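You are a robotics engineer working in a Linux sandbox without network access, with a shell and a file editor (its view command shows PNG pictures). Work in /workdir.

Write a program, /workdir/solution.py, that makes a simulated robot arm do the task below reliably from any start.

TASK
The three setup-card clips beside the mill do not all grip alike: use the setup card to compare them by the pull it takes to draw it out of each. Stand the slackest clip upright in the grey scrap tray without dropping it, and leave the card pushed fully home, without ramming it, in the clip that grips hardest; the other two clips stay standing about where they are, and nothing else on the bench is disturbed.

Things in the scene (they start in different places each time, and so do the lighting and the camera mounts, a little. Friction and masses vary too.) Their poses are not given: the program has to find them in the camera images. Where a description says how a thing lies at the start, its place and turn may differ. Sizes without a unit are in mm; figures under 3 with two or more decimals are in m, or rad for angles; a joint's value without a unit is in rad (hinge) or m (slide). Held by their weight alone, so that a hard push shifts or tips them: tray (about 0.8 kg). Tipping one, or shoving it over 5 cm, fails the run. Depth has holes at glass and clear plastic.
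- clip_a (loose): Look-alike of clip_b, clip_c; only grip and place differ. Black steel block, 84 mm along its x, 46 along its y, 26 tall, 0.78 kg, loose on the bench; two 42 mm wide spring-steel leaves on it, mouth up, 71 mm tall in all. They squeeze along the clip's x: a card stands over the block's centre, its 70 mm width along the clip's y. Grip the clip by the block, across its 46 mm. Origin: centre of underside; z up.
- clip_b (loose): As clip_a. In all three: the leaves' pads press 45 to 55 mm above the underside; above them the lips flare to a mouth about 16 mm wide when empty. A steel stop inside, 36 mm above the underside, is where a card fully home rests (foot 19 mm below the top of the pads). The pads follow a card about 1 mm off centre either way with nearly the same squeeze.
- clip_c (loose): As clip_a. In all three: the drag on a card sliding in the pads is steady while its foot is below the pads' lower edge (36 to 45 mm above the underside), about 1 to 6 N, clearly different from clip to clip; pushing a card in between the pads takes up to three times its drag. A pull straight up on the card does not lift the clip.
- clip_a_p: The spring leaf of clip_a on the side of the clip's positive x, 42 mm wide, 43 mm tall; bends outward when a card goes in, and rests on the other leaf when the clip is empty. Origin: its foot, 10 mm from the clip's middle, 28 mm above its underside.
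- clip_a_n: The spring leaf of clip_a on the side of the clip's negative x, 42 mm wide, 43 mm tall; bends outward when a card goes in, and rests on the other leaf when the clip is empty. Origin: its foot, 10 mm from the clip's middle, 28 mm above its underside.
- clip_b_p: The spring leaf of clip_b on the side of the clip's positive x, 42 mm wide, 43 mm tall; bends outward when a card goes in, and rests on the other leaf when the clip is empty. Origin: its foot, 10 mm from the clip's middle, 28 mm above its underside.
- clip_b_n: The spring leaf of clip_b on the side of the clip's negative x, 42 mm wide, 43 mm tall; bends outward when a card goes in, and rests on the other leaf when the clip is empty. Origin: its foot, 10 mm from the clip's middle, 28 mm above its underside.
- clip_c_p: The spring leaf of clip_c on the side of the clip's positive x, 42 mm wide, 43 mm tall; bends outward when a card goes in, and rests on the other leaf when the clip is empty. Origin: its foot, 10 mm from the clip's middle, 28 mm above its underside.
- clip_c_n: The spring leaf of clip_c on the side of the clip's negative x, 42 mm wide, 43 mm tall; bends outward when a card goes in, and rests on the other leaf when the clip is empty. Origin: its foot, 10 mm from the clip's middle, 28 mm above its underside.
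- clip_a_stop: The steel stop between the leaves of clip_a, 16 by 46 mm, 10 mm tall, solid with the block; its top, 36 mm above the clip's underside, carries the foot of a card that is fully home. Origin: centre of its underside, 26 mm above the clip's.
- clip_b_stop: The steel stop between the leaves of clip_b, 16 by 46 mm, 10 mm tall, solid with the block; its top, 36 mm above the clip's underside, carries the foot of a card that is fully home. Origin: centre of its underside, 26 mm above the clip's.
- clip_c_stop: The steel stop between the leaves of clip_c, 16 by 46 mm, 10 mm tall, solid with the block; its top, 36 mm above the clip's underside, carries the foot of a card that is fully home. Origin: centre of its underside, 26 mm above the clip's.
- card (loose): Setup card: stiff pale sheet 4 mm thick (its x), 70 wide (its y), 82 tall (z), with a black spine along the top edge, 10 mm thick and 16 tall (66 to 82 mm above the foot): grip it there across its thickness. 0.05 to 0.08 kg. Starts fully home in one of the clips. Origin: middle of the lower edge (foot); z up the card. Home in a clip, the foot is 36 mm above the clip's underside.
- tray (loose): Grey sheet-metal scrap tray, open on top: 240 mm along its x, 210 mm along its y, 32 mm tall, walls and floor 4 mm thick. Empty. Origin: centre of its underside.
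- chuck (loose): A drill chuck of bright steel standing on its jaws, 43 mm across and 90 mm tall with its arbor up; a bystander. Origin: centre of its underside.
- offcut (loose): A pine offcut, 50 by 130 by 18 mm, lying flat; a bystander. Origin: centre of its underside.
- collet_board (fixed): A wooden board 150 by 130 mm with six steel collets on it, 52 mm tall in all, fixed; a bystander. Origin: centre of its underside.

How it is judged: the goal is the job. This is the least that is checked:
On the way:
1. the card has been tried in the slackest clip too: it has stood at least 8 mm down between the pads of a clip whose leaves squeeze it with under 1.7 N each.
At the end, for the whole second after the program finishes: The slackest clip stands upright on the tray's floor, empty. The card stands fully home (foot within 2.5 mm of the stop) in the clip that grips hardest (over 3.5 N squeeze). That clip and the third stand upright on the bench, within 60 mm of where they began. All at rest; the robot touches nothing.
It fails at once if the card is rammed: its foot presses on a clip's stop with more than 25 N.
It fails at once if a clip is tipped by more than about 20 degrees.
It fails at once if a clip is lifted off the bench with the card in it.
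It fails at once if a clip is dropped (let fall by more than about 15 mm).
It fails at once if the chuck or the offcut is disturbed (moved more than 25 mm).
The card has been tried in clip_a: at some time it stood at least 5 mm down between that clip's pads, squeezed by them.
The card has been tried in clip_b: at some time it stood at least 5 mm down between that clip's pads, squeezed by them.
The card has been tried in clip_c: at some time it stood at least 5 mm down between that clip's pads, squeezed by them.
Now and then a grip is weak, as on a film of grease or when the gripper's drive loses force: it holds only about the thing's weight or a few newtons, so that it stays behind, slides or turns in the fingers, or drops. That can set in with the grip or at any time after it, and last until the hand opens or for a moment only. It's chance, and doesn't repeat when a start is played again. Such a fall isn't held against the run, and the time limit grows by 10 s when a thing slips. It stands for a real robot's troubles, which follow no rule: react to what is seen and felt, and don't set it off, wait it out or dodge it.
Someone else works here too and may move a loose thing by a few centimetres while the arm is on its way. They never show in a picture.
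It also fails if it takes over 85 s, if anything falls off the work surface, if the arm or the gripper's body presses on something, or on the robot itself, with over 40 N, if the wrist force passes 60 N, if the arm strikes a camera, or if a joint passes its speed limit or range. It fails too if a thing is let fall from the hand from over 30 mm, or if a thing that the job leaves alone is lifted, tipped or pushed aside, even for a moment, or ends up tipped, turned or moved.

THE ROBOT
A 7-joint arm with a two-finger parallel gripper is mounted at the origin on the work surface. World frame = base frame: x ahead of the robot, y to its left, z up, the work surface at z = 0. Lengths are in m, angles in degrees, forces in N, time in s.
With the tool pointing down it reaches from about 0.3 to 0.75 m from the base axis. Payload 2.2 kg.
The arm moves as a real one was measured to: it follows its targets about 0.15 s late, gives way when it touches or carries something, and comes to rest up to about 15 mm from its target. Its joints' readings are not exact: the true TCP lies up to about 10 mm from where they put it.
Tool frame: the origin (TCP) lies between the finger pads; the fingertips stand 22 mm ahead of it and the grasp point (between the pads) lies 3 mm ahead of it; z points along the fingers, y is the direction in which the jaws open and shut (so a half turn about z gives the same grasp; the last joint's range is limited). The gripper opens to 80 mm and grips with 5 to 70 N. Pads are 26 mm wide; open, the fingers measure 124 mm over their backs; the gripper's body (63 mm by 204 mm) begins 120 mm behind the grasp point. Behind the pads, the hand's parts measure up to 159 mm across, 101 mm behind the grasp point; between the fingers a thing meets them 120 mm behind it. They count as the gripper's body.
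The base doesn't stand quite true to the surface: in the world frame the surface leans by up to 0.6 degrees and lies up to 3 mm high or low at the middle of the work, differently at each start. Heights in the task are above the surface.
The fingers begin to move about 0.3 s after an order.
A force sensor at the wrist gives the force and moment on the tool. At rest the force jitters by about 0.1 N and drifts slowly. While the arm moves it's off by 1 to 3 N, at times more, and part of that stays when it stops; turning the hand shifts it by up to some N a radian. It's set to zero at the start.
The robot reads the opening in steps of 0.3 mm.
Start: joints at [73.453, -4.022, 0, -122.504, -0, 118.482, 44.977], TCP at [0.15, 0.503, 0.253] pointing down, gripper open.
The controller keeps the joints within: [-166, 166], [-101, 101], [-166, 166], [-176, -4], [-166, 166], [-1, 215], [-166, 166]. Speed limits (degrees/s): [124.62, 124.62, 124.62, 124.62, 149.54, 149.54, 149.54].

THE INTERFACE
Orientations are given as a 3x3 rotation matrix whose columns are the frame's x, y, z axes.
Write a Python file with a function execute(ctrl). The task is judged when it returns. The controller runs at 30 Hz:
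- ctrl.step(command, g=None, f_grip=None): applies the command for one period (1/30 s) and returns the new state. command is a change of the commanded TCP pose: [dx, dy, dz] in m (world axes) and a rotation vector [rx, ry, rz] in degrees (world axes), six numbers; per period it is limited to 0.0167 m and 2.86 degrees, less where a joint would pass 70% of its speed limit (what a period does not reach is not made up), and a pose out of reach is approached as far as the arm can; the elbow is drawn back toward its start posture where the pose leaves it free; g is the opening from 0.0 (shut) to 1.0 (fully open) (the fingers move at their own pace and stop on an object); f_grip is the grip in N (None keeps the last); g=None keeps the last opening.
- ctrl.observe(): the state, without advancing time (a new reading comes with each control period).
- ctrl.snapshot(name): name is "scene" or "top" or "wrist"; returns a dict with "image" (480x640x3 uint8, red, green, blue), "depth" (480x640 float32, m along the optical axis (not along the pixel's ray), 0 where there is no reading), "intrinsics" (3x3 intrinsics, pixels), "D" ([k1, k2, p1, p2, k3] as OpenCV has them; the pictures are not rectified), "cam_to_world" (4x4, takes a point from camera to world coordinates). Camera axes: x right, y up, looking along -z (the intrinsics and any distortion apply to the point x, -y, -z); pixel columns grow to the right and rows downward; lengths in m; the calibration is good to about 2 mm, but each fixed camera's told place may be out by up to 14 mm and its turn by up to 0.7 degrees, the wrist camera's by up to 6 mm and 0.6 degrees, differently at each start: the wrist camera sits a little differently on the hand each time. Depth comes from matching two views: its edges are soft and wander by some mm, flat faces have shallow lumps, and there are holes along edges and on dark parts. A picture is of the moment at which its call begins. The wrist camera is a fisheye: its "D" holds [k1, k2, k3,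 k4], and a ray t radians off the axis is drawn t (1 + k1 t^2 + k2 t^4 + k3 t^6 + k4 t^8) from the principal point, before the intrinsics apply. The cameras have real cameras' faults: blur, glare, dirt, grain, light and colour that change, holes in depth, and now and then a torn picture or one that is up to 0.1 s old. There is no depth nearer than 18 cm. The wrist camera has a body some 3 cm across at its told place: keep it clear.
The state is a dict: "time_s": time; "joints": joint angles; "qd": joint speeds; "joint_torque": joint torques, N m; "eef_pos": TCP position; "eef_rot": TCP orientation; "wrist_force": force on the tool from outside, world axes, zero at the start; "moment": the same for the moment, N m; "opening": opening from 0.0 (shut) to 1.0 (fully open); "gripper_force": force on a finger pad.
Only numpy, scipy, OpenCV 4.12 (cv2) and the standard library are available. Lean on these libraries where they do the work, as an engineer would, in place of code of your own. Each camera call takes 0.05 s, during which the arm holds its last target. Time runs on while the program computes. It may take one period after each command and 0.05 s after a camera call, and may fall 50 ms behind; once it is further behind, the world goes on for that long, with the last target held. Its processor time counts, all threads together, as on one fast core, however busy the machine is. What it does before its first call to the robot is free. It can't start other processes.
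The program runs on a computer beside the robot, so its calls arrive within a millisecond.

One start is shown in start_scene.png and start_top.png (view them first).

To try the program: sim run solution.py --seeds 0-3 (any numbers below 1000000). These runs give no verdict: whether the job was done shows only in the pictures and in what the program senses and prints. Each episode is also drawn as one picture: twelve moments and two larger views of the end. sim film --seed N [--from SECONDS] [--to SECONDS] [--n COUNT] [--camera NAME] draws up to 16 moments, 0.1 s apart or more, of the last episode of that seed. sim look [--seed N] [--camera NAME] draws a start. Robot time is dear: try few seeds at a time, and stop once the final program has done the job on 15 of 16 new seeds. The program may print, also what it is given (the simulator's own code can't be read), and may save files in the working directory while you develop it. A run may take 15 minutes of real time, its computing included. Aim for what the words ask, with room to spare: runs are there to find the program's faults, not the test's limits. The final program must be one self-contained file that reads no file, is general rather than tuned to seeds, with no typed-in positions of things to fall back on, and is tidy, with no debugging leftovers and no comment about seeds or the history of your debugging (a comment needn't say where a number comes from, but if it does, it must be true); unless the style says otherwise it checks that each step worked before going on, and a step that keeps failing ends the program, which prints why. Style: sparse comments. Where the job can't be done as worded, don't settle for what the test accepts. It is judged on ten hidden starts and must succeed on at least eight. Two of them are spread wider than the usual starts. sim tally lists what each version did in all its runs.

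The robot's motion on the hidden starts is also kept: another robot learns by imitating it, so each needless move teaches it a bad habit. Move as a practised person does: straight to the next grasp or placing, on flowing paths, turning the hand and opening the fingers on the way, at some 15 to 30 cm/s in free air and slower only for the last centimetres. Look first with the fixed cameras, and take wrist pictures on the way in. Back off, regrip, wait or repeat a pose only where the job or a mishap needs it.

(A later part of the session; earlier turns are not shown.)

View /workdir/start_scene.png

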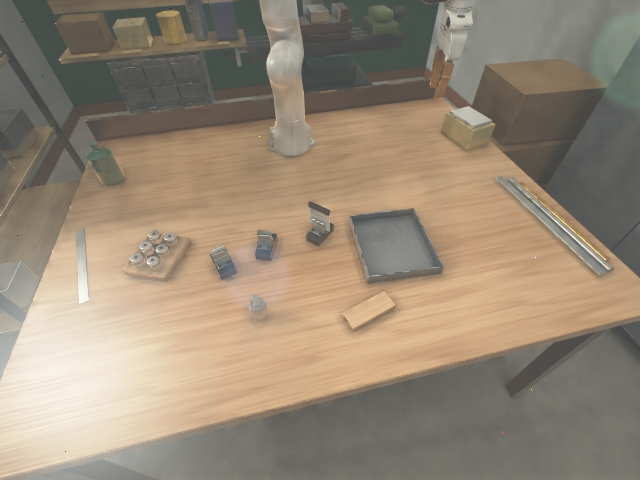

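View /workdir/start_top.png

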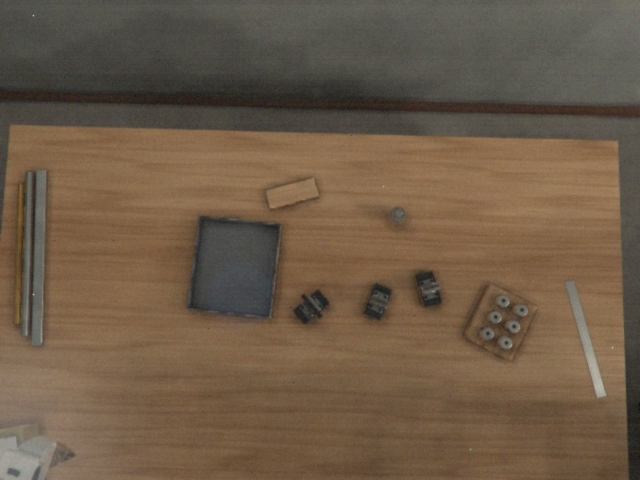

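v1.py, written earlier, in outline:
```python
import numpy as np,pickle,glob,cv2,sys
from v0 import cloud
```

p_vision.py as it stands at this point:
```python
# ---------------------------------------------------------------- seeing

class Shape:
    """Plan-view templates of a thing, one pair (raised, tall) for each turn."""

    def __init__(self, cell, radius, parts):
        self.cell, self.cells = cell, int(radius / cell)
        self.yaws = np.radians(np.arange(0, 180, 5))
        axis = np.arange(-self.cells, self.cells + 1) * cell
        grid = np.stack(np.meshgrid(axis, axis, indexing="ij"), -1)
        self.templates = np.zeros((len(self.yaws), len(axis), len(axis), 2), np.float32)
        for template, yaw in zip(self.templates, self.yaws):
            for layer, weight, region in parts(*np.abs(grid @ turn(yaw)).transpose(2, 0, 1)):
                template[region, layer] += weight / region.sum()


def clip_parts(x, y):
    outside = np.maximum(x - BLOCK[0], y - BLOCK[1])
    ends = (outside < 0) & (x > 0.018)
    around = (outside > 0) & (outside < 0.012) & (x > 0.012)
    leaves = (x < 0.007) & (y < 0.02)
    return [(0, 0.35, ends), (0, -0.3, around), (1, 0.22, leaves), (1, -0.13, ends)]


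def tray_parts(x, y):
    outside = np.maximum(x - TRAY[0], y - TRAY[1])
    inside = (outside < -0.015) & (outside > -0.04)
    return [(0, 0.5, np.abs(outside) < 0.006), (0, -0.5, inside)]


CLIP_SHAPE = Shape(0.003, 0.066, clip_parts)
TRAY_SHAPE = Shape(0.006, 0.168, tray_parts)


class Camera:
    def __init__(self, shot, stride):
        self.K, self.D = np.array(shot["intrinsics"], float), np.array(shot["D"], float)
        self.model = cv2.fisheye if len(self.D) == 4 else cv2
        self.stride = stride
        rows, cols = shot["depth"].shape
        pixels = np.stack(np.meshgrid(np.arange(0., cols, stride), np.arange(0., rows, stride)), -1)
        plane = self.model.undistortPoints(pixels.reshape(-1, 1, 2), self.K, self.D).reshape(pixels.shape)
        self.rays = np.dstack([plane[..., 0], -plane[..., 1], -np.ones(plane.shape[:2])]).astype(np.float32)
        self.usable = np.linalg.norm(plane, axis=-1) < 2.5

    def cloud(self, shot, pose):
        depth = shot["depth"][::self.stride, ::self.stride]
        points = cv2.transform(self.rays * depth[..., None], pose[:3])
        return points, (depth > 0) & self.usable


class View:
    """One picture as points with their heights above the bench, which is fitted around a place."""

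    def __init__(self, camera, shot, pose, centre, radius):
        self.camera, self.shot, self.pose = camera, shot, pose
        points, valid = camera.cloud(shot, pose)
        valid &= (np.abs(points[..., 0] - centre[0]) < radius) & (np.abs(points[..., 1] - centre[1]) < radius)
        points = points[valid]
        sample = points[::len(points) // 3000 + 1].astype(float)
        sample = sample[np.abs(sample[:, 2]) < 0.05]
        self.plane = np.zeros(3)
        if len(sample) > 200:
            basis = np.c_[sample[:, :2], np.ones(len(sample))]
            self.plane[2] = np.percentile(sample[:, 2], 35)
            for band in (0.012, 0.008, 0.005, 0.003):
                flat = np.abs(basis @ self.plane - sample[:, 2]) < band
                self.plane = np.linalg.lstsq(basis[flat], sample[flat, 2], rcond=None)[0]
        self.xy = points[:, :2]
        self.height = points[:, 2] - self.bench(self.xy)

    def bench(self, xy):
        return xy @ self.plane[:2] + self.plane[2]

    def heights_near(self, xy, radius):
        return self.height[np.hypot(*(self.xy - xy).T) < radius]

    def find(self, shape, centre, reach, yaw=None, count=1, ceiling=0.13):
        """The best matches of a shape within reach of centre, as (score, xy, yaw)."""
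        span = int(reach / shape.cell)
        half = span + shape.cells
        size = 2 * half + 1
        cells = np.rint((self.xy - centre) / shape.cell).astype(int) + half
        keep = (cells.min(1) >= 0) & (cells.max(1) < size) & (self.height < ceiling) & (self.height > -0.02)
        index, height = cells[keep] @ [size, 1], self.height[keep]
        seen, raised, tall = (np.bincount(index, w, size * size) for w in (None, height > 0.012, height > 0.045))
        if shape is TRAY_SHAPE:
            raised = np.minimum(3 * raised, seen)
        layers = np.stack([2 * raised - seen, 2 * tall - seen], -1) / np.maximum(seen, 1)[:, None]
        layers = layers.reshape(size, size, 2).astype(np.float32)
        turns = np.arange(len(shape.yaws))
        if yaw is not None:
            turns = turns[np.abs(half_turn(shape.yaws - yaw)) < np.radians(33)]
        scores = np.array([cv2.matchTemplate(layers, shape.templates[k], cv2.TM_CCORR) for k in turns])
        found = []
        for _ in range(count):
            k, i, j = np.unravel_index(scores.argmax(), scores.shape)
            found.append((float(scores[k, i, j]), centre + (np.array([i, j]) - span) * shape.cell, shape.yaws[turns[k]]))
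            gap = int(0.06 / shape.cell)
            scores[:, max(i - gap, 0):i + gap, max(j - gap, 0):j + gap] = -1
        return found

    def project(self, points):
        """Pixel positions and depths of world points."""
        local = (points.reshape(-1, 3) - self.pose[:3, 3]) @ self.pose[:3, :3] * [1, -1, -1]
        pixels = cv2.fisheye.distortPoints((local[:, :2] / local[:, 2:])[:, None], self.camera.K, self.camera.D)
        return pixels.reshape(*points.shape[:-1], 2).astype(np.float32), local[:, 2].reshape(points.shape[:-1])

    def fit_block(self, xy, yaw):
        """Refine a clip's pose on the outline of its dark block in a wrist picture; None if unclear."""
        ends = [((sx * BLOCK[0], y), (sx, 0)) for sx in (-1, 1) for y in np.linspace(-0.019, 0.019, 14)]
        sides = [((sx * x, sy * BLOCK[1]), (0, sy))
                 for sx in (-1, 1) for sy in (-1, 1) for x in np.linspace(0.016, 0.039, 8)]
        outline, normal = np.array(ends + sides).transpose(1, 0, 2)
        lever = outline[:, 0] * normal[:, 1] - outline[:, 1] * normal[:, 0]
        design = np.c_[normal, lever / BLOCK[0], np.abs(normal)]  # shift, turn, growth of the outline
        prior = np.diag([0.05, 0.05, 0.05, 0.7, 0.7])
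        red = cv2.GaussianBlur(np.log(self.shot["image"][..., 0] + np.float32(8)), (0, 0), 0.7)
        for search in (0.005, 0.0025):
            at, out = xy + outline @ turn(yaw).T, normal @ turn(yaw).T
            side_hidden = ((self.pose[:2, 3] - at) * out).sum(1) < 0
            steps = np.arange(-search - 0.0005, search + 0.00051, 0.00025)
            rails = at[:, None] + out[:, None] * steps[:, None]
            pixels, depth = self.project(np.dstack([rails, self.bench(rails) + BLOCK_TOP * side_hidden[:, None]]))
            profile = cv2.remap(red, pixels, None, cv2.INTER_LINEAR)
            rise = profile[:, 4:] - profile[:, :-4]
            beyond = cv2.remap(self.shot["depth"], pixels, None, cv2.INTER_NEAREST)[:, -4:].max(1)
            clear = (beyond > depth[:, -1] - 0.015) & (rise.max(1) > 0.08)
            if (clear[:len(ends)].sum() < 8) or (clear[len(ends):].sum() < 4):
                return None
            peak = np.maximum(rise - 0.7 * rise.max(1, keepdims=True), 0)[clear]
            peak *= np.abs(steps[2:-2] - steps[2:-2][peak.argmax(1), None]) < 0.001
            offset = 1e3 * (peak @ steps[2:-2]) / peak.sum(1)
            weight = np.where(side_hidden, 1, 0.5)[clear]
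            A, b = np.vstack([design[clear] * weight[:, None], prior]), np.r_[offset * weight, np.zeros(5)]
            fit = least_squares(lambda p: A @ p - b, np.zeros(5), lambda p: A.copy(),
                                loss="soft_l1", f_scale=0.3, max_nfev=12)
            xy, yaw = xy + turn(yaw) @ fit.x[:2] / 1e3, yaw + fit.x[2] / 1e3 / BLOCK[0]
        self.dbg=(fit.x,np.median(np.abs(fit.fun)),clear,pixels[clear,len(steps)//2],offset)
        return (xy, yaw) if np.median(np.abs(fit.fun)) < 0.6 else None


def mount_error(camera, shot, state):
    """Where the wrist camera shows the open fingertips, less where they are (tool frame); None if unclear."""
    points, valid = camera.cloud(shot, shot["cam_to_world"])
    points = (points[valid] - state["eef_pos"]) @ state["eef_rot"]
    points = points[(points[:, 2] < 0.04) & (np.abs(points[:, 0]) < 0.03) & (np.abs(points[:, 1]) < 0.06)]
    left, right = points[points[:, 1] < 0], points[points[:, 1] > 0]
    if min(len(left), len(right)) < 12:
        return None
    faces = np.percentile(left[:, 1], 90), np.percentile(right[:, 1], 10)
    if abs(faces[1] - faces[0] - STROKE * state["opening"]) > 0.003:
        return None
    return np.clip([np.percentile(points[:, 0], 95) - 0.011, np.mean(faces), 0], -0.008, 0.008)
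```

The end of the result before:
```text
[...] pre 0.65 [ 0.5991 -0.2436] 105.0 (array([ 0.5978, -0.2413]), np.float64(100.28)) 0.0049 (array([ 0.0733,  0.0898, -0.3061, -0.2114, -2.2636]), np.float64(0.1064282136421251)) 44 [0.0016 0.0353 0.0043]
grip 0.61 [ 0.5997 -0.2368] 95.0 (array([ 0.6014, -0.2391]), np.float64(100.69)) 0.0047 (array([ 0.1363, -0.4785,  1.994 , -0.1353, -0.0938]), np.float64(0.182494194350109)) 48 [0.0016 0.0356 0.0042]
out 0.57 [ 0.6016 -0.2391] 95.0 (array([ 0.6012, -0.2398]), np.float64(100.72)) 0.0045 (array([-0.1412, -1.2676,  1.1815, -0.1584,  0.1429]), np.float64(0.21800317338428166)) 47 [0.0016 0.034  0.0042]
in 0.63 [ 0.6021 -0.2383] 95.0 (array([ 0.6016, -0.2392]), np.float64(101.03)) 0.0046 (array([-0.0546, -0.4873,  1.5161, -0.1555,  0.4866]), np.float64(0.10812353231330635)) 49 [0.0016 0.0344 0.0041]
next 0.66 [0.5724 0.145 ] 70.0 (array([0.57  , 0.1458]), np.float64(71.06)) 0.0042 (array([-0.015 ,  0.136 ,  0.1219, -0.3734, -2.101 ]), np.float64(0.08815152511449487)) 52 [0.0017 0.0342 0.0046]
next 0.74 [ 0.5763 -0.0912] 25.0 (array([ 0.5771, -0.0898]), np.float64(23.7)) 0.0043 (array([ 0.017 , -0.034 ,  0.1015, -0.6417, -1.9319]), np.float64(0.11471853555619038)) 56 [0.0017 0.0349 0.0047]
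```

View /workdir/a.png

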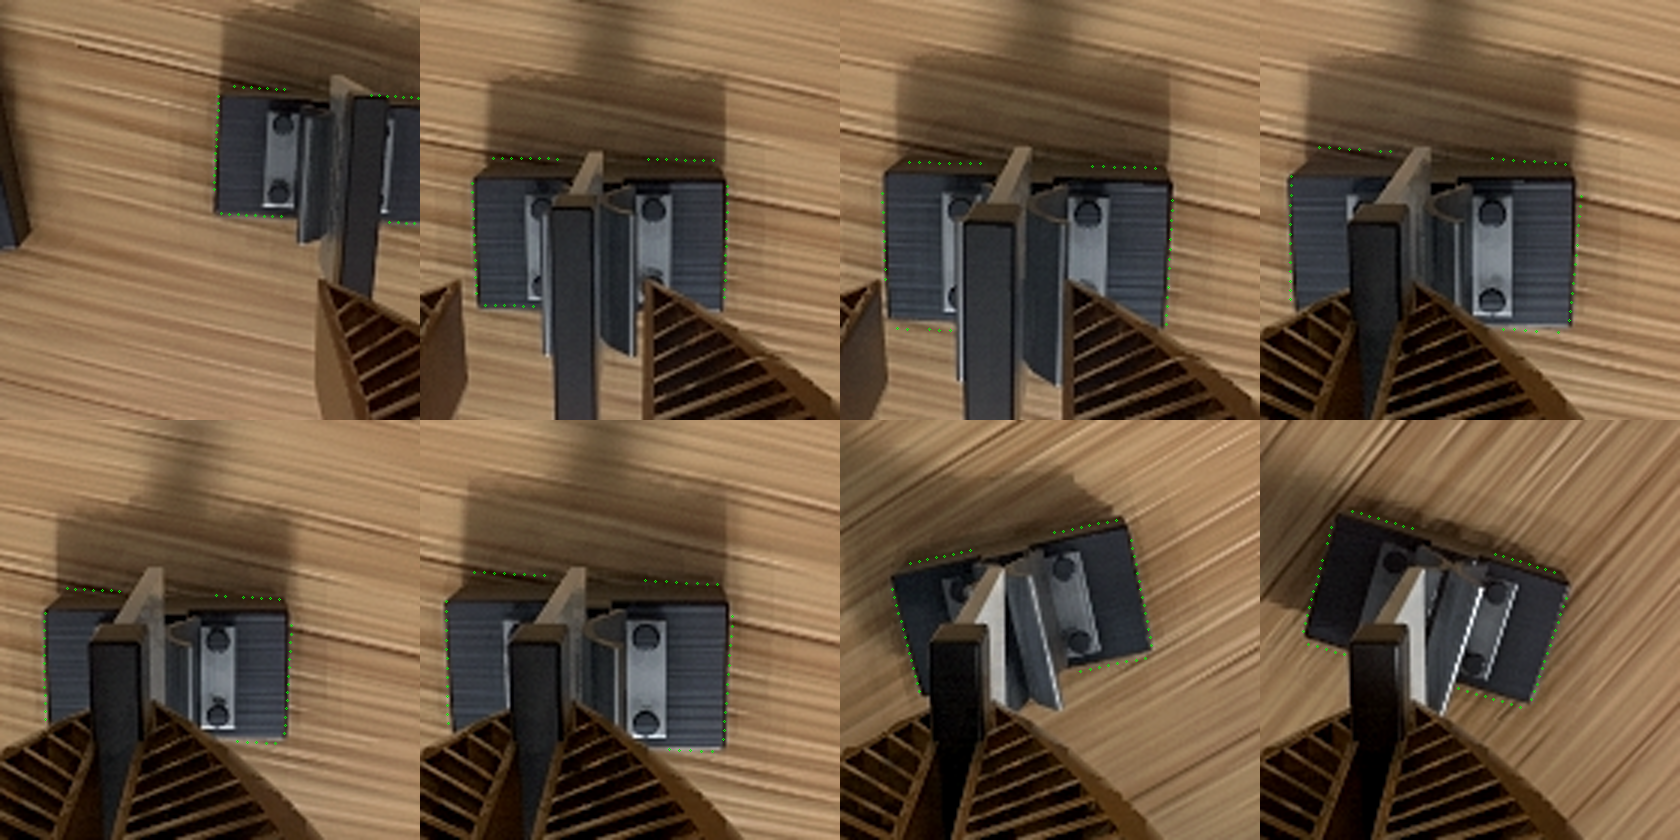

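```bash
cd /workdir; python3 - <<'E'
s=open('p_vision.py').read()
s=s.replace("""        if yaw is not None:
            turns = turns[np.abs(half_turn(shape.yaws - yaw)) < np.radians(33)]
""","""        turns = turns[::2] if yaw is None else turns[np.abs(half_turn(shape.yaws - yaw)) < np.radians(33)]
""")
s=s.replace("self.bench(rails) + BLOCK_TOP * side_hidden[:, None]","self.bench(rails) + BLOCK_TOP").replace("np.where(side_hidden, 1, 0.5)","np.where(side_hidden, 1, 0.3)")
s=s.replace("        self.dbg=(fit.x,np.median(np.abs(fit.fun)),clear,pixels[clear,len(steps)//2],offset)\n","")
open('p_vision.py','w').write(s)
E
cat > p_arm.py <<'E'
# ---------------------------------------------------------------- moving

# Link geometry (a, d, sine of the twist) and the arm's response, fitted to its logged motion.
LINKS = [(0, .333, 0), (0, 0, -1), (0, .316, 1), (.0825, 0, 1), (-.0825, .384, -1), (0, 0, 1), (.088, 0, 1)]
FLANGE = 0.107
JOINT_STIFFNESS, FLANGE_STIFFNESS = np.diag([40., 30, 50, 25, 35, 25, 10]), np.diag([750.] * 3 + [15.] * 3)
JOINT_DAMPING, FLANGE_DAMPING = np.diag([6.5, 6.7, 8.9, 6.3, 3.4, 1.5, 1.3]), np.diag([37.] * 3 + [2.] * 3)
FRICTION = np.array([1.14, 1.58, 0.76, 0.71, 0.87, 0.87, 0.33])
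SAG = np.array([0, -1.6, 0, 0.7, 0, 0.2, 0])
ELBOW_RATE, DELAY = 0.85, 0.1


def jacobians(joints, tcp):
    """Geometric Jacobians at the TCP and at the flange."""
    frame, axes, origins = np.eye(4), [], []
    for (a, d, sa), q in zip(LINKS, np.radians(joints)):
        ca, c, s = 1 - abs(sa), np.cos(q), np.sin(q)
        frame = frame @ [[c, -s, 0, a], [s * ca, c * ca, -sa, -d * sa], [s * sa, c * sa, ca, d * ca], [0, 0, 0, 1]]
        axes.append(frame[:3, 2])
        origins.append(frame[:3, 3])
    axes, origins = np.array(axes), np.array(origins)
    return [np.vstack([np.cross(axes, p - origins).T, axes.T]) for p in (tcp, origins[-1] + FLANGE * axes[-1])]


def pointing_down(yaw):
    c, s = unit(yaw)
    return np.array([[c, s, 0], [s, -c, 0], [0, 0, -1]])


def ease(u):
    """Share of a stroke done at a share u of its time: soft start and end, level speed between."""
    return u - np.sin(2 * np.pi * u) * 0.1990 + np.sin(4 * np.pi * u) * 0.0199 if False else \
        u - 3 * np.sin(2 * np.pi * u) / (8 * np.pi) - np.sin(4 * np.pi * u) / (16 * np.pi)


class Arm:
    """Follows a path (x, y, z, yaw) made of overlapping strokes and a steady feed, tool down.

    Lag and joint friction are fed forward; feedback on the measured pose takes up the rest.
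    """

    def __init__(self, ctrl):
        self.ctrl, self.state = ctrl, ctrl.observe()
        rot = self.state["eef_rot"]
        self.base = np.r_[self.pos, np.arctan2(rot[1, 0], rot[0, 0])]
        self.base_time, self.strokes = self.time, []
        self.feed, self.feed_wanted = np.zeros(4), np.zeros(4)
        self.sent_pos, self.sent_rot = self.pos.copy(), pointing_down(self.base[3])
        self.trim, self.sliding = np.zeros(6), np.zeros(7)
        self.load = 0.0
        self.jaws, self.grip = 1.0, None
        self.forces, self.moments = [self.state["wrist_force"]], [self.state["moment"]]
        self.watch = None

    time = property(lambda self: self.state["time_s"])
    pos = property(lambda self: self.state["eef_pos"])
    gap = property(lambda self: self.state["opening"] * STROKE)
    goal = property(lambda self: self.base + sum(step for _, _, step in self.strokes))
    time_left = property(lambda self: max([start + span - self.time for start, span, _ in self.strokes] + [0]))

    def force(self, periods=3):
        return np.mean(self.forces[-periods:], axis=0)

    def path(self, t):
        return (self.base + self.feed * (t - self.base_time)
                + sum(step * ease(min(max((t - start) / span, 0), 1)) for start, span, step in self.strokes))

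    def twist(self, t0, t1):
        return np.insert((self.path(t1) - self.path(t0)) / (t1 - t0), 3, [0, 0])

    def shift(self, step, span, after=0.0):
        self.strokes.append((self.time + DELAY + after, span, np.array(step, float)))

    def move(self, xy=None, z=None, yaw=None, span=0.0, after=0.0, speed=0.21):
        """Add a stroke that ends the path at the given place; returns the time it takes."""
        step = self.goal
        step = np.r_[step[:2] if xy is None else xy, step[2] if z is None else z,
                     step[3] if yaw is None else yaw] - step
        length = np.linalg.norm(step[:3])
        span = max(span, length / speed, 3 * np.sqrt(length) if length < 0.25 else 1.5, abs(step[3]) / 0.85, 0.3)
        self.shift(step, span, after)
        return span

    def halt(self):
        self.base, self.base_time, self.strokes = self.path(self.time + DELAY), self.time, []
        self.feed, self.feed_wanted = np.zeros(4), np.zeros(4)

    def set_jaws(self, gap, grip=None):
        self.jaws, self.grip = gap / STROKE, grip

    def tick(self, hold=0.0):
        """One control period; hold is the pause that will follow it."""
        state = self.state = self.ctrl.observe()
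        now = self.time
        self.base = self.base + self.feed * (now - self.base_time)
        self.base_time = now
        self.feed = self.feed + 0.35 * (self.feed_wanted - self.feed)
        self.base = self.base + sum(step for start, span, step in self.strokes if start + span < now - DT)
        self.strokes = [s for s in self.strokes if s[0] + s[1] >= now - DT]

        soon = now + DELAY + hold / 2
        here, ahead = self.path(now), self.path(soon)
        error = np.r_[here[:3] - self.pos, Rotation.from_matrix(pointing_down(here[3]) @ state["eef_rot"].T).as_rotvec()]
        J, Jf = jacobians(state["joints"], self.pos)
        inverse = np.linalg.pinv(J)
        elbow = (np.eye(7) - inverse @ J)[:, 2] * -ELBOW_RATE * np.radians(state["joints"][2])
        speeds = inverse @ self.twist(soon, soon + 0.12) + elbow
        urge = speeds + 4 * inverse @ error
        self.sliding += (np.sign(urge) - self.sliding) * (1 - np.exp(-np.abs(urge) * DT / 0.0005))
        torque = SAG + FRICTION * self.sliding + (JOINT_DAMPING + Jf.T @ FLANGE_DAMPING @ Jf) @ speeds + J[2] * self.load
        limit = np.repeat([0.003, 0.01], 3)
        self.trim = np.clip(self.trim + 3.3 * DT * np.clip(error, -limit, limit), -7 * limit, 7 * limit)
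        offset = (J @ np.linalg.solve(JOINT_STIFFNESS + Jf.T @ FLANGE_STIFFNESS @ Jf, torque) + self.trim
                  + 0.35 * error + 0.03 * (self.twist(now - 0.01, now + 0.01) - J @ np.radians(state["qd"])))

        rot = Rotation.from_rotvec(offset[3:]).as_matrix() @ pointing_down(ahead[3])
        step = np.r_[ahead[:3] + offset[:3] - self.sent_pos, Rotation.from_matrix(rot @ self.sent_rot.T).as_rotvec()]
        step /= max(1, np.linalg.norm(step[:3]) / 0.0165, np.linalg.norm(step[3:]) / 0.049,
                    np.abs(inverse @ step).max() / 0.046)
        self.sent_pos = self.sent_pos + step[:3]
        self.sent_rot = Rotation.from_rotvec(step[3:]).as_matrix() @ self.sent_rot
        self.state = self.ctrl.step(np.r_[step[:3], np.degrees(step[3:])], self.jaws, self.grip)
        self.forces.append(self.state["wrist_force"])
        self.moments.append(self.state["moment"])
        if self.watch:
            self.watch()

    def wait(self, span, until=lambda: False):
        end = self.time + span
        while self.time < end and not until():
            self.tick()
        return until()

    def finish(self, early=0.0):
        self.wait(self.time_left - early)

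    def yaw_for(self, xy, yaw):
        """Of the two hand turns that fit yaw, the nearer one that keeps the last joint in range."""
        yaw = self.goal[3] + half_turn(yaw - self.goal[3])
        last_joint = np.degrees(np.arctan2(xy[1], xy[0]) - yaw) + 45
        return yaw + np.pi * (int(last_joint > 135) - int(last_joint < -135))


E
python3 - <<'E'
s=open('p_arm.py').read()
s=s.replace("""    return u - np.sin(2 * np.pi * u) * 0.1990 + np.sin(4 * np.pi * u) * 0.0199 if False else \\
        u - 3""","    return u - 3")
open('p_arm.py','w').write(s)
E
cat > p_job.py <<'E'
# ---------------------------------------------------------------- the job

WORK_CENTRE = np.array([0.5, 0.0])
HOLD = 0.075  # TCP above the card's foot


@dataclass(eq=False)
class Clip:
    xy: np.ndarray
    yaw: float
    z: float
    drag: float = None


class Job:
    def __init__(self, ctrl):
        self.ctrl = ctrl
        state, shot = ctrl.observe(), ctrl.snapshot("wrist")
        self.wrist = Camera(shot, 2)
        self.mount = mount_error(self.wrist, shot, state)
        shot = ctrl.snapshot("top")
        self.top = Camera(shot, 1)
        view = View(self.top, shot, shot["cam_to_world"], WORK_CENTRE, 0.7)
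        found = view.find(CLIP_SHAPE, WORK_CENTRE, 0.42, count=3)
        self.clips = [Clip(xy, yaw, 0.0) for _, xy, yaw in found]
        self.holder = max(self.clips, key=lambda c: (view.heights_near(c.xy, 0.04) > 0.085).sum())
        _, self.tray_xy, self.tray_yaw = view.find(TRAY_SHAPE, WORK_CENTRE, 0.58)[0]
        self.arm = Arm(ctrl)

    def look(self, centre, radius=0.16):
        self.arm.tick(hold=0.05)
        shot = self.ctrl.snapshot("wrist")
        pose = np.array(shot["cam_to_world"])
        pose[:3, 3] -= self.arm.state["eef_rot"] @ self.mount
        return View(self.wrist, shot, pose, centre, radius)

    def spot(self, clip, reach):
        view = self.look(clip.xy)
        score, xy, yaw = view.find(CLIP_SHAPE, clip.xy, reach, clip.yaw, ceiling=0.078)[0]
        fine = view.fit_block(xy, yaw) if score > 0.4 else None
        print('  spot %.2f s%.2f'%(self.arm.time,score),np.round((xy-clip.xy)*1e3,1),fine and (np.round((fine[0]-clip.xy)*1e3,1),np.degrees(half_turn(fine[1]-clip.yaw)).round(1)),(view.bench(xy)*1e3).round(1), ((self.arm.pos[:2]-clip.xy)*1e3).round())
        if score > 0.4:
            clip.xy, clip.yaw = fine or (xy, yaw)
            clip.z = view.bench(clip.xy)
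        return fine is not None

    def approach(self, clip, across, hover, entry, after=0.0):
        arm = self.arm
        arm.move(clip.xy, clip.z + hover, arm.yaw_for(clip.xy, clip.yaw + across), after=after)
        arm.wait(9, lambda: np.linalg.norm(arm.pos[:2] - clip.xy) < 0.06 and arm.time_left < 0.7)

        def steer(reach):
            ok = self.spot(clip, reach)
            arm.move(clip.xy, yaw=arm.goal[3] + half_turn(clip.yaw + across - arm.goal[3]), span=0.4)
            return ok
        for _ in range(8):
            ok = steer(0.065)
            near = np.linalg.norm(arm.pos[:2] - clip.xy) < 0.012
            if ok and near:
                break
            arm.wait(0.15)
        else:
            raise Failure("a clip cannot be seen")
        arm.move(z=clip.z + entry, span=0.8)
        arm.wait(0.15)
        steer(0.04)
        arm.wait(0.1)
        steer(0.04)

    def close(self, grip):
        arm = self.arm
        arm.set_jaws(0, grip)
        arm.wait(1.5, lambda: arm.state["gripper_force"] > 0.8 * grip)
        arm.wait(0.1)
        print('closed %.2f'%arm.time,arm.gap)

    def draw(self, clip):
        arm = self.arm
        z0 = arm.pos[2]
        arm.feed_wanted = np.array([0, 0, 0.025, 0])
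        rise, pull = [], []
        while arm.pos[2] < z0 + 0.042:
            arm.tick()
            rise.append(arm.pos[2] - z0)
            pull.append(-arm.state["wrist_force"][2])
        arm.feed_wanted = np.zeros(4)
        rise, pull = np.array(rise), np.array(pull)
        clip.drag = pull[(rise > 0.002) & (rise < 0.012)].mean() - pull[rise > 0.029].mean()
        print('drag %.2f'%arm.time, clip.drag, z0-clip.z)

    def push(self, clip):
        arm = self.arm
        arm.finish(0.25)
        zero = arm.force(10)[2]
        while True:
            foot, force = arm.pos[2] - clip.z - HOLD, arm.force(2)[2] - zero
            if foot > 0.044:
                plateau = force
            if force > 20 or (foot < 0.044 and force > min(plateau, 6) + 4) or foot < 0.026:
                break
            arm.feed_wanted = np.array([0, 0, -0.025 if foot > 0.043 else -0.012, 0])
            arm.tick()
        arm.halt()
        print('stop %.2f'%arm.time, foot, force, plateau)

    def run(self):
        arm, clip = self.arm, self.holder
        arm.set_jaws(0.04)
        self.approach(clip, np.pi / 2, 0.18, 0.135)
        arm.move(z=clip.z + STOP + HOLD, span=0.6)
        arm.finish(0.3)
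        self.close(40)
        while True:
            self.draw(clip)
            todo = [c for c in self.clips if c.drag is None]
            last = not todo
            nxt = max(self.clips, key=lambda c: c.drag) if last else min(todo, key=lambda c: np.linalg.norm(c.xy - clip.xy))
            if nxt is not clip:
                arm.move(z=clip.z + HOLD + 0.1)
                self.approach(nxt, np.pi / 2, HOLD + 0.1, HOLD + 0.074, after=0.2)
            clip = nxt
            self.push(clip)
            if last:
                break
        arm.set_jaws(0.072)
        arm.wait(0.45)
        arm.move(z=clip.z + 0.17)
        clip = min(self.clips, key=lambda c: c.drag)
        self.approach(clip, 0, 0.17, 0.085, after=0.4)
        arm.move(z=clip.z + FINGERTIP + 0.007, span=0.8)
        arm.finish(0.3)
        self.close(60)
        arm.load = 7.6
        arm.move(z=clip.z + 0.029 + 0.135)
        arm.move(self.tray_xy, after=0.7)
        arm.finish(0.6)
        self.look(self.tray_xy)
        arm.move(z=clip.z + 0.029 + 0.016)
        arm.finish(0.2)
        zero = arm.force(10)[2]
        arm.feed_wanted = np.array([0, 0, -0.02, 0])
        arm.wait(2, lambda: arm.force(2)[2] - zero > 4.5)
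        print('down',arm.time,arm.pos[2]-clip.z)
        arm.halt()
        arm.load = 0
        arm.set_jaws(0.072)
        arm.wait(0.55)
        arm.move(z=clip.z + 0.13)
        arm.finish()
        self.look(self.tray_xy)


def execute(ctrl):
    try:
        Job(ctrl).run()
    except Failure as why:
        print("Stopped:", why)
E
cat > p_dev.py <<'E'

import pickle as _pk
_execute = execute
class _Rec:
    def __init__(s, c): s.c, s.log, s.snaps = c, [], []
    def observe(s): return s.c.observe()
    def step(s, cmd, g=None, f_grip=None):
        st = s.c.step(cmd, g, f_grip); s.log.append((cmd, g, st)); return st
    def snapshot(s, n):
        st = s.c.observe(); d = s.c.snapshot(n); s.snaps.append((n, d, st)); return d
def execute(ctrl):
    r = _Rec(ctrl)
    try: _execute(r)
    finally:
        tag = '%05d' % (abs(r.snaps[1][1]['cam_to_world'][:3, 3].sum()) * 1e7 % 1e5)
        print('log', tag, 'end %.1f' % ctrl.observe()['time_s'])
        _pk.dump((r.log, r.snaps), open('/workdir/data/r_%s.pkl' % tag, 'wb'))
E
cat > mk.sh <<'E'
cat p_head.py p_vision.py p_arm.py p_job.py > solution.py; cat solution.py p_dev.py > dev.py
E
cat > pl.py <<'E'
import sys,pickle,numpy as np
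from v1 import plot
S=[];a=sys.argv[1:]
for spec in a:
    tag,*w=spec.split(':');log,snaps=pickle.load(open('data/r_%s.pkl'%tag,'rb'));g=lambda k:np.array([l[2][k] for l in log]);t=g('time_s')
    m=(t>float(w[0]))&(t<float(w[1])) if w else t>0;R=g('eef_rot');M=np.einsum('nij,ni->nj',R,g('moment'));p=g('eef_pos')
    v=np.linalg.norm(np.gradient(p,t,axis=0),axis=1)
    S+=[(tag+' z, speed',t[m],np.c_[p[:,2]*1e3,v*500][m]),('Fz',t[m],g('wrist_force')[m,2]),('M tool',t[m],M[m])]
    if len(a)<3:S+=[('gap, gf',t[m],np.c_[g('opening')*80,g('gripper_force')][m])]
plot(S,'a.png',h=1400//len(S) if len(S)>5 else 260)
E
sh mk.sh; sim run dev.py --seeds 0-3
```

```text
seed 0: ran (34.52 s, 0.35 s of it while the program computed)
  peaks (forces smoothed over 0.04 s; joint_speed as a share of its limit): {'wrist_N': 10.1, 'joint_speed': 0.47}
  printed:
      spot 3.86 s0.72 [-3. -9.] (array([-4.2, -8.5]), np.float64(5.8)) 6.7 [-14.  30.]
      spot 4.04 s0.69 [-3.  0.] (array([-0.3, -0.2]), np.float64(0.0)) 6.8 [-2. 20.]
      spot 4.22 s0.71 [ 0. -3.] (array([-0.2, -0.3]), np.float64(0.2)) 6.8 [0. 6.]
      spot 4.41 s0.73 [0. 0.] (array([ 0.5, -0. ]), np.float64(-0.4)) 6.8 [-1. -0.]
      spot 4.56 s0.70 [-3. -3.] (array([-0.5, -0.1]), np.float64(0.5)) 6.8 [-0.  2.]
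    closed 5.78 0.007596521739130434
    drag 7.54 0.8043914044969103 0.1114526322157238
      spot 8.74 s0.72 [-6. -9.] (array([-6.8, -8.9]), np.float64(-1.6)) 8.0 [-41. -33.]
      spot 8.93 s0.68 [0. 0.] (array([ 1. , -1.8]), np.float64(0.7)) 8.1 [-6. -1.]
      spot 9.14 s0.71 [-3.  0.] (array([-0.5,  0.8]), np.float64(-0.5)) 8.0 [0. 3.]
      spot 9.29 s0.70 [-3.  0.] (array([-0.6,  0.5]), np.float64(0.2)) 7.9 [-1. -1.]
    stop 11.51 0.03649469989607666 5.982179698580309 1.9703252193380365
    drag 13.31 2.0988778420702707 0.11149469989607666
      spot 14.78 s0.43 [-3. -9.] (array([ -2.4, -12.7]), np.float64(4.5)) 7.8 [ 33. -34.]
      spot 14.96 s0.62 [-3.  0.] (array([-0.9,  1.4]), np.float64(-0.5)) 8.0 [13.  0.]
      spot 15.14 s0.69 [0. 0.] (array([-0. ,  0.2]), np.float64(-0.6)) 8.0 [2. 1.]
      spot 15.32 s0.71 [0. 0.] (array([-0.1, -0.1]), np.float64(0.2)) 7.9 [ 0. -2.]
      spot 15.47 s0.71 [0. 0.] (array([-0.1, -0.1]), np.float64(0.1)) 7.9 [ 1. -1.]
    stop 17.69 0.036225288867305805 6.74506340366006 0.8693762039430292
    drag 19.56 0.41818684249714244 0.1112252888673058
      spot 21.06 s0.93 [0. 0.] (array([-0. ,  0.5]), np.float64(0.6)) 8.2 [-36.  35.]
      spot 21.24 s0.81 [0. 0.] (array([ 0.6, -0.8]), np.float64(-0.5)) 8.2 [-14.  12.]
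      spot 21.43 s0.73 [0. 0.] (array([ 0.6, -0.7]), np.float64(0.3)) 8.1 [-3.  3.]
      spot 21.61 s0.72 [0. 0.] (array([-0.7,  0.4]), np.float64(-0.3)) 8.1 [-1.  2.]
      spot 21.76 s0.72 [0. 0.] (array([ 1.1, -0.9]), np.float64(-0.2)) 8.0 [-1.  1.]
    stop 24.14 0.03630221873318287 5.383545536823496 1.2059620099562967
      spot 26.11 s0.66 [0. 6.] (array([ 3.6, -0.4]), np.float64(0.0)) 7.5 [ 37. -36.]
      spot 26.29 s0.75 [-6.  6.] (array([-0.6,  1.4]), np.float64(0.2)) 7.8 [ 8. -9.]
      spot 26.48 s0.80 [-3.  3.] (array([-0.7,  0.9]), np.float64(-0.0)) 7.9 [-1. -2.]
      spot 26.66 s0.79 [-3.  3.] (array([ 0.5, -0.6]), np.float64(0.1)) 7.9 [ 1. -3.]
      spot 26.81 s0.78 [-3.  6.] (array([-1.,  1.]), np.float64(-0.1)) 7.8 [ 1. -2.]
    closed 28.19 0.043241739130434775
    down 31.4417 0.03617850596583598
    log 69241 end 33.2
seed 1: ran (34.36 s, 0.34 s of it while the program computed)
  peaks (forces smoothed over 0.04 s; joint_speed as a share of its limit): {'wrist_N': 10.67, 'joint_speed': 0.57}
  printed:
      spot 3.88 s0.65 [ 12. -30.] (array([ 11.4, -28.5]), np.float64(0.4)) 5.3 [-17.  29.]
      spot 4.10 s0.67 [-3.  0.] (array([-0.5, -0.6]), np.float64(-0.2)) 5.2 [-16.  36.]
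      spot 4.28 s0.69 [ 0. -3.] (array([-0.3, -0.3]), np.float64(0.1)) 5.1 [-5. 15.]
      spot 4.47 s0.70 [0. 0.] (array([0. , 0.1]), np.float64(0.4)) 5.1 [-1. -1.]
      spot 4.68 s0.71 [0. 0.] (array([-0.1, -0.2]), np.float64(0.2)) 4.9 [1. 2.]
      spot 4.83 s0.71 [0. 0.] (array([-0.1,  0.2]), np.float64(-0.4)) 4.9 [-1.  2.]
    closed 6.05 0.007596521739130434
    drag 7.82 1.4004971461392781 0.11128832039976733
      spot 9.22 s0.52 [ 12. -33.] (array([ 12.4, -33. ]), np.float64(5.5)) 4.2 [ 11. -49.]
      spot 9.40 s0.69 [0. 3.] (array([1. , 2.3]), np.float64(-1.8)) 4.4 [-7. 10.]
      spot 9.58 s0.77 [0. 0.] (array([0.2, 0.2]), np.float64(0.0)) 4.5 [-8. 19.]
      spot 9.73 s0.70 [-3.  0.] (array([-0. ,  0.1]), np.float64(0.1)) 4.3 [-4.  7.]
    stop 12.05 0.03633022228516976 4.702715037116025 0.5387713728579915
    drag 13.98 -0.3378388379842848 0.11133022228516976
      spot 15.35 s0.69 [ 15. -27.] (array([ 14.4, -28.8]), np.float64(1.4)) 4.1 [  3. -49.]
      spot 15.53 s0.78 [0. 0.] (array([0.3, 0.5]), np.float64(0.3)) 4.3 [-13.  17.]
      spot 15.75 s0.72 [0. 0.] (array([-0.3, -0.1]), np.float64(-0.2)) 4.2 [-5. 12.]
      spot 15.93 s0.66 [0. 0.] (array([0. , 0.1]), np.float64(-0.1)) 4.1 [ 1. -3.]
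      spot 16.12 s0.66 [ 0. -3.] (array([-0.1, -0.4]), np.float64(0.2)) 4.1 [ 1. -2.]
      spot 16.27 s0.67 [0. 0.] (array([-0. ,  0.1]), np.float64(0.1)) 4.1 [ 0. -0.]
    stop 18.52 0.03624023306661869 8.295712400620113 1.9979933503546687
    drag 20.35 2.1788715954464646 0.11124023306661869
    stop 22.68 0.03628846994848278 6.737661513674306 2.5173663246670532
      spot 24.65 s0.61 [-3. -3.] (array([-1. , -1.1]), np.float64(-0.9)) 4.8 [-2. 52.]
      spot 24.83 s0.74 [-3.  0.] (array([-0.3, -0.3]), np.float64(0.2)) 4.6 [ 1. 15.]
      spot 25.02 s0.82 [-3.  0.] (array([-0.3, -0.6]), np.float64(0.4)) 4.4 [1. 1.]
      spot 25.20 s0.82 [-3.  0.] (array([-0.3, -0.2]), np.float64(-0.2)) 4.3 [1. 1.]
      spot 25.35 s0.82 [-3.  0.] (array([0.1, 0.3]), np.float64(0.2)) 4.3 [-0.  1.]
    closed 26.73 0.043533913043478256
    down 31.2833 0.03407054156511809
    log 81587 end 33.0
seed 2: ran (35.24 s, 0.33 s of it while the program computed)
  peaks (forces smoothed over 0.04 s; joint_speed as a share of its limit): {'wrist_N': 21.35, 'joint_speed': 0.56}; upsets: ['clip_a was moved 19 mm at 8.1 s']
  printed:
      spot 2.17 s0.44 [-3. -9.] (array([-4.4, -9.7]), np.float64(-4.4)) 3.1 [-32.  30.]
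      spot 2.36 s0.66 [0. 0.] (array([ 1.1, -1.3]), np.float64(1.8)) 2.6 [-4. 18.]
      spot 2.54 s0.73 [0. 0.] (array([ 0. , -0.2]), np.float64(-0.2)) 2.4 [-0.  6.]
      spot 2.73 s0.73 [0. 0.] (array([-0.1, -0.2]), np.float64(0.3)) 2.3 [ 1. -0.]
      spot 2.88 s0.72 [3. 0.] (array([0.1, 0. ]), np.float64(-0.1)) 2.4 [-1.  2.]
    closed 4.09 0.007596521739130434
    drag 5.89 0.25763707842395706 0.1119628972200915
      spot 7.33 s0.51 [ -9. -15.] (array([-10.5, -11.8]), np.float64(-0.1)) 1.7 [-17.  47.]
      spot 7.54 s0.69 [ 0. -3.] (array([-0.8, -1.4]), np.float64(-0.4)) 1.2 [ 6. 19.]
      spot 7.72 s0.80 [0. 0.] (array([-0.1, -0.2]), np.float64(0.3)) 0.9 [3. 4.]
      spot 7.91 s0.84 [0. 0.] (array([ 0. , -0.2]), np.float64(0.0)) 0.8 [0. 0.]
      spot 8.06 s0.83 [0. 0.] (array([-0. ,  0.1]), np.float64(-0.0)) 0.9 [-0.  1.]
    stop 11.01 0.02587554018747791 0.13356593044884152 -0.33815631901757914
    drag 12.81 -0.14893773389199955 0.10087554018747791
      spot 13.91 s0.27 [  6. -15.] None 0.1 [38. 29.]
      spot 14.12 s0.58 [  3. -18.] (array([  6.7, -18. ]), np.float64(-3.7)) -0.1 [20. 16.]
      spot 14.31 s0.71 [0. 0.] (array([0.3, 0.2]), np.float64(-0.3)) -0.1 [-0. 22.]
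      spot 14.49 s0.84 [0. 0.] (array([-0. , -0.4]), np.float64(0.7)) -0.2 [-4.  2.]
      spot 14.68 s0.86 [0. 0.] (array([-0.2,  0. ]), np.float64(-0.0)) -0.3 [-1. -1.]
      spot 14.82 s0.85 [ 0. -3.] (array([ 0.1, -0.1]), np.float64(-0.1)) -0.3 [-1. -1.]
    stop 17.77 0.02588796855722396 -0.5626931310782144 0.14205780774540144
    drag 19.57 -0.49534252816275576 0.10088796855722396
      spot 21.18 s0.72 [ 0. -3.] (array([-0.1, -0.2]), np.float64(0.0)) 2.1 [ -0. -47.]
      spot 21.36 s0.72 [3. 0.] (array([ 0.3, -0.1]), np.float64(-0.4)) 2.4 [  0. -10.]
      spot 21.54 s0.70 [0. 0.] (array([-0.1,  0. ]), np.float64(0.4)) 2.3 [ 1. -2.]
      spot 21.69 s0.72 [0. 0.] (array([-0.1,  0.1]), np.float64(-0.1)) 2.4 [ 0. -1.]
    stop 23.07 0.06267744689166628 20.354451547555605 20.354451547555605
      spot 25.57 s0.64 [-6. -3.] (array([-0.9,  0.6]), np.float64(-0.6)) 0.4 [ 1. 52.]
      spot 25.76 s0.74 [-3. -3.] (array([-0.6, -0. ]), np.float64(0.9)) 0.0 [ 1. 16.]
      spot 25.94 s0.77 [-3. -3.] (array([-0.4, -0.1]), np.float64(-0.3)) -0.2 [2. 3.]
      spot 26.12 s0.79 [-3.  0.] (array([-0.1, -0.1]), np.float64(0.4)) -0.4 [1. 1.]
      spot 26.27 s0.79 [-3. -3.] (array([0.3, 0.1]), np.float64(0.3)) -0.3 [-0.  1.]
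    closed 27.66 0.04265739130434782
    down 32.2083 0.03850577926226043
    log 49868 end 33.9
seed 3: ran (31.76 s, 0.41 s of it while the program computed)
  peaks (forces smoothed over 0.04 s; joint_speed as a share of its limit): {'wrist_N': 10.15, 'joint_speed': 0.55}; upsets: ['clip_a was moved 25 mm at 2.5 s']
  printed:
      spot 3.45 s0.50 [0. 3.] (array([0.7, 3.8]), np.float64(0.4)) 0.5 [-14.  39.]
      spot 3.63 s0.68 [0. 0.] (array([ 0.5, -0.6]), np.float64(0.7)) 0.2 [-6. 12.]
      spot 3.82 s0.71 [0. 0.] (array([ 0.1, -0.2]), np.float64(0.1)) 0.1 [-2.  2.]
      spot 4.00 s0.71 [0. 0.] (array([-0.2, -0.1]), np.float64(0.1)) 0.1 [-0. -0.]
      spot 4.15 s0.67 [0. 0.] (array([0. , 0.2]), np.float64(0.1)) 0.2 [0. 0.]
    closed 5.37 0.007596521739130434
    drag 7.17 0.4403757729161679 0.11218577827335452
      spot 8.57 s0.89 [-9. 24.] (array([-8.4, 24.2]), np.float64(-2.8)) 2.2 [-23. -43.]
      spot 8.78 s0.78 [0. 0.] (array([-0. ,  0.2]), np.float64(-0.2)) 2.6 [  3. -36.]
      spot 9.00 s0.64 [-3.  0.] (array([-0. ,  0.5]), np.float64(0.1)) 3.1 [ 9. -0.]
      spot 9.18 s0.57 [0. 0.] (array([0. , 0.2]), np.float64(-0.1)) 3.2 [ 6. 11.]
      spot 9.33 s0.61 [0. 0.] (array([0. , 0.2]), np.float64(0.2)) 3.1 [4. 3.]
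    stop 11.65 0.03645178336669132 3.9674134928209197 -0.42658218067531173
    drag 13.55 0.18113957604561937 0.11145178336669131
      spot 14.62 s0.74 [3. 9.] (array([4. , 4.8]), np.float64(-1.8)) 2.9 [ 17. -51.]
      spot 14.80 s0.63 [0. 3.] (array([-0.2,  2.2]), np.float64(0.3)) 3.0 [  6. -37.]
      spot 15.02 s0.71 [0. 3.] (array([0.1, 0.5]), np.float64(-0.1)) 3.3 [  2. -20.]
      spot 15.20 s0.73 [0. 0.] (array([0.3, 0.4]), np.float64(0.3)) 3.5 [-3.  5.]
      spot 15.38 s0.71 [0. 0.] (array([-0. ,  0.3]), np.float64(-0.3)) 3.5 [-1.  4.]
      spot 15.53 s0.68 [ 0. -3.] (array([0.1, 0. ]), np.float64(0.0)) 3.5 [-1.  2.]
    stop 17.75 0.036351236480980556 7.890414212071474 1.8898977279162539
    drag 19.58 1.5059737509630504 0.11135123648098055
    stop 21.72 0.03634702789354409 5.956388365465797 1.4140554882258054
      spot 23.28 s0.82 [-3.  3.] (array([-0.2,  3.5]), np.float64(-0.5)) 3.3 [-13.  49.]
      spot 23.47 s0.81 [-3.  0.] (array([-0.1, -0.3]), np.float64(0.2)) 3.1 [-4. 17.]
      spot 23.65 s0.78 [-3.  3.] (array([-0.1, -0.1]), np.float64(-0.1)) 3.1 [-0. -1.]
      spot 23.83 s0.82 [-3.  0.] (array([-0.2, -0.2]), np.float64(0.0)) 3.0 [-0. -0.]
      spot 23.98 s0.80 [-3.  3.] (array([0.2, 0.2]), np.float64(0.1)) 3.0 [-1.  0.]
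    closed 25.37 0.043241739130434775
    down 28.6167 0.036617432539534416
    log 06012 end 30.3
seed 0 drawn, picture: /workdir/pics/film_15_0.png
seed 1 drawn, picture: /workdir/pics/film_15_1.png
seed 2 drawn, picture: /workdir/pics/film_15_2.png
seed 3 drawn, picture: /workdir/pics/film_15_3.png
4 run
```

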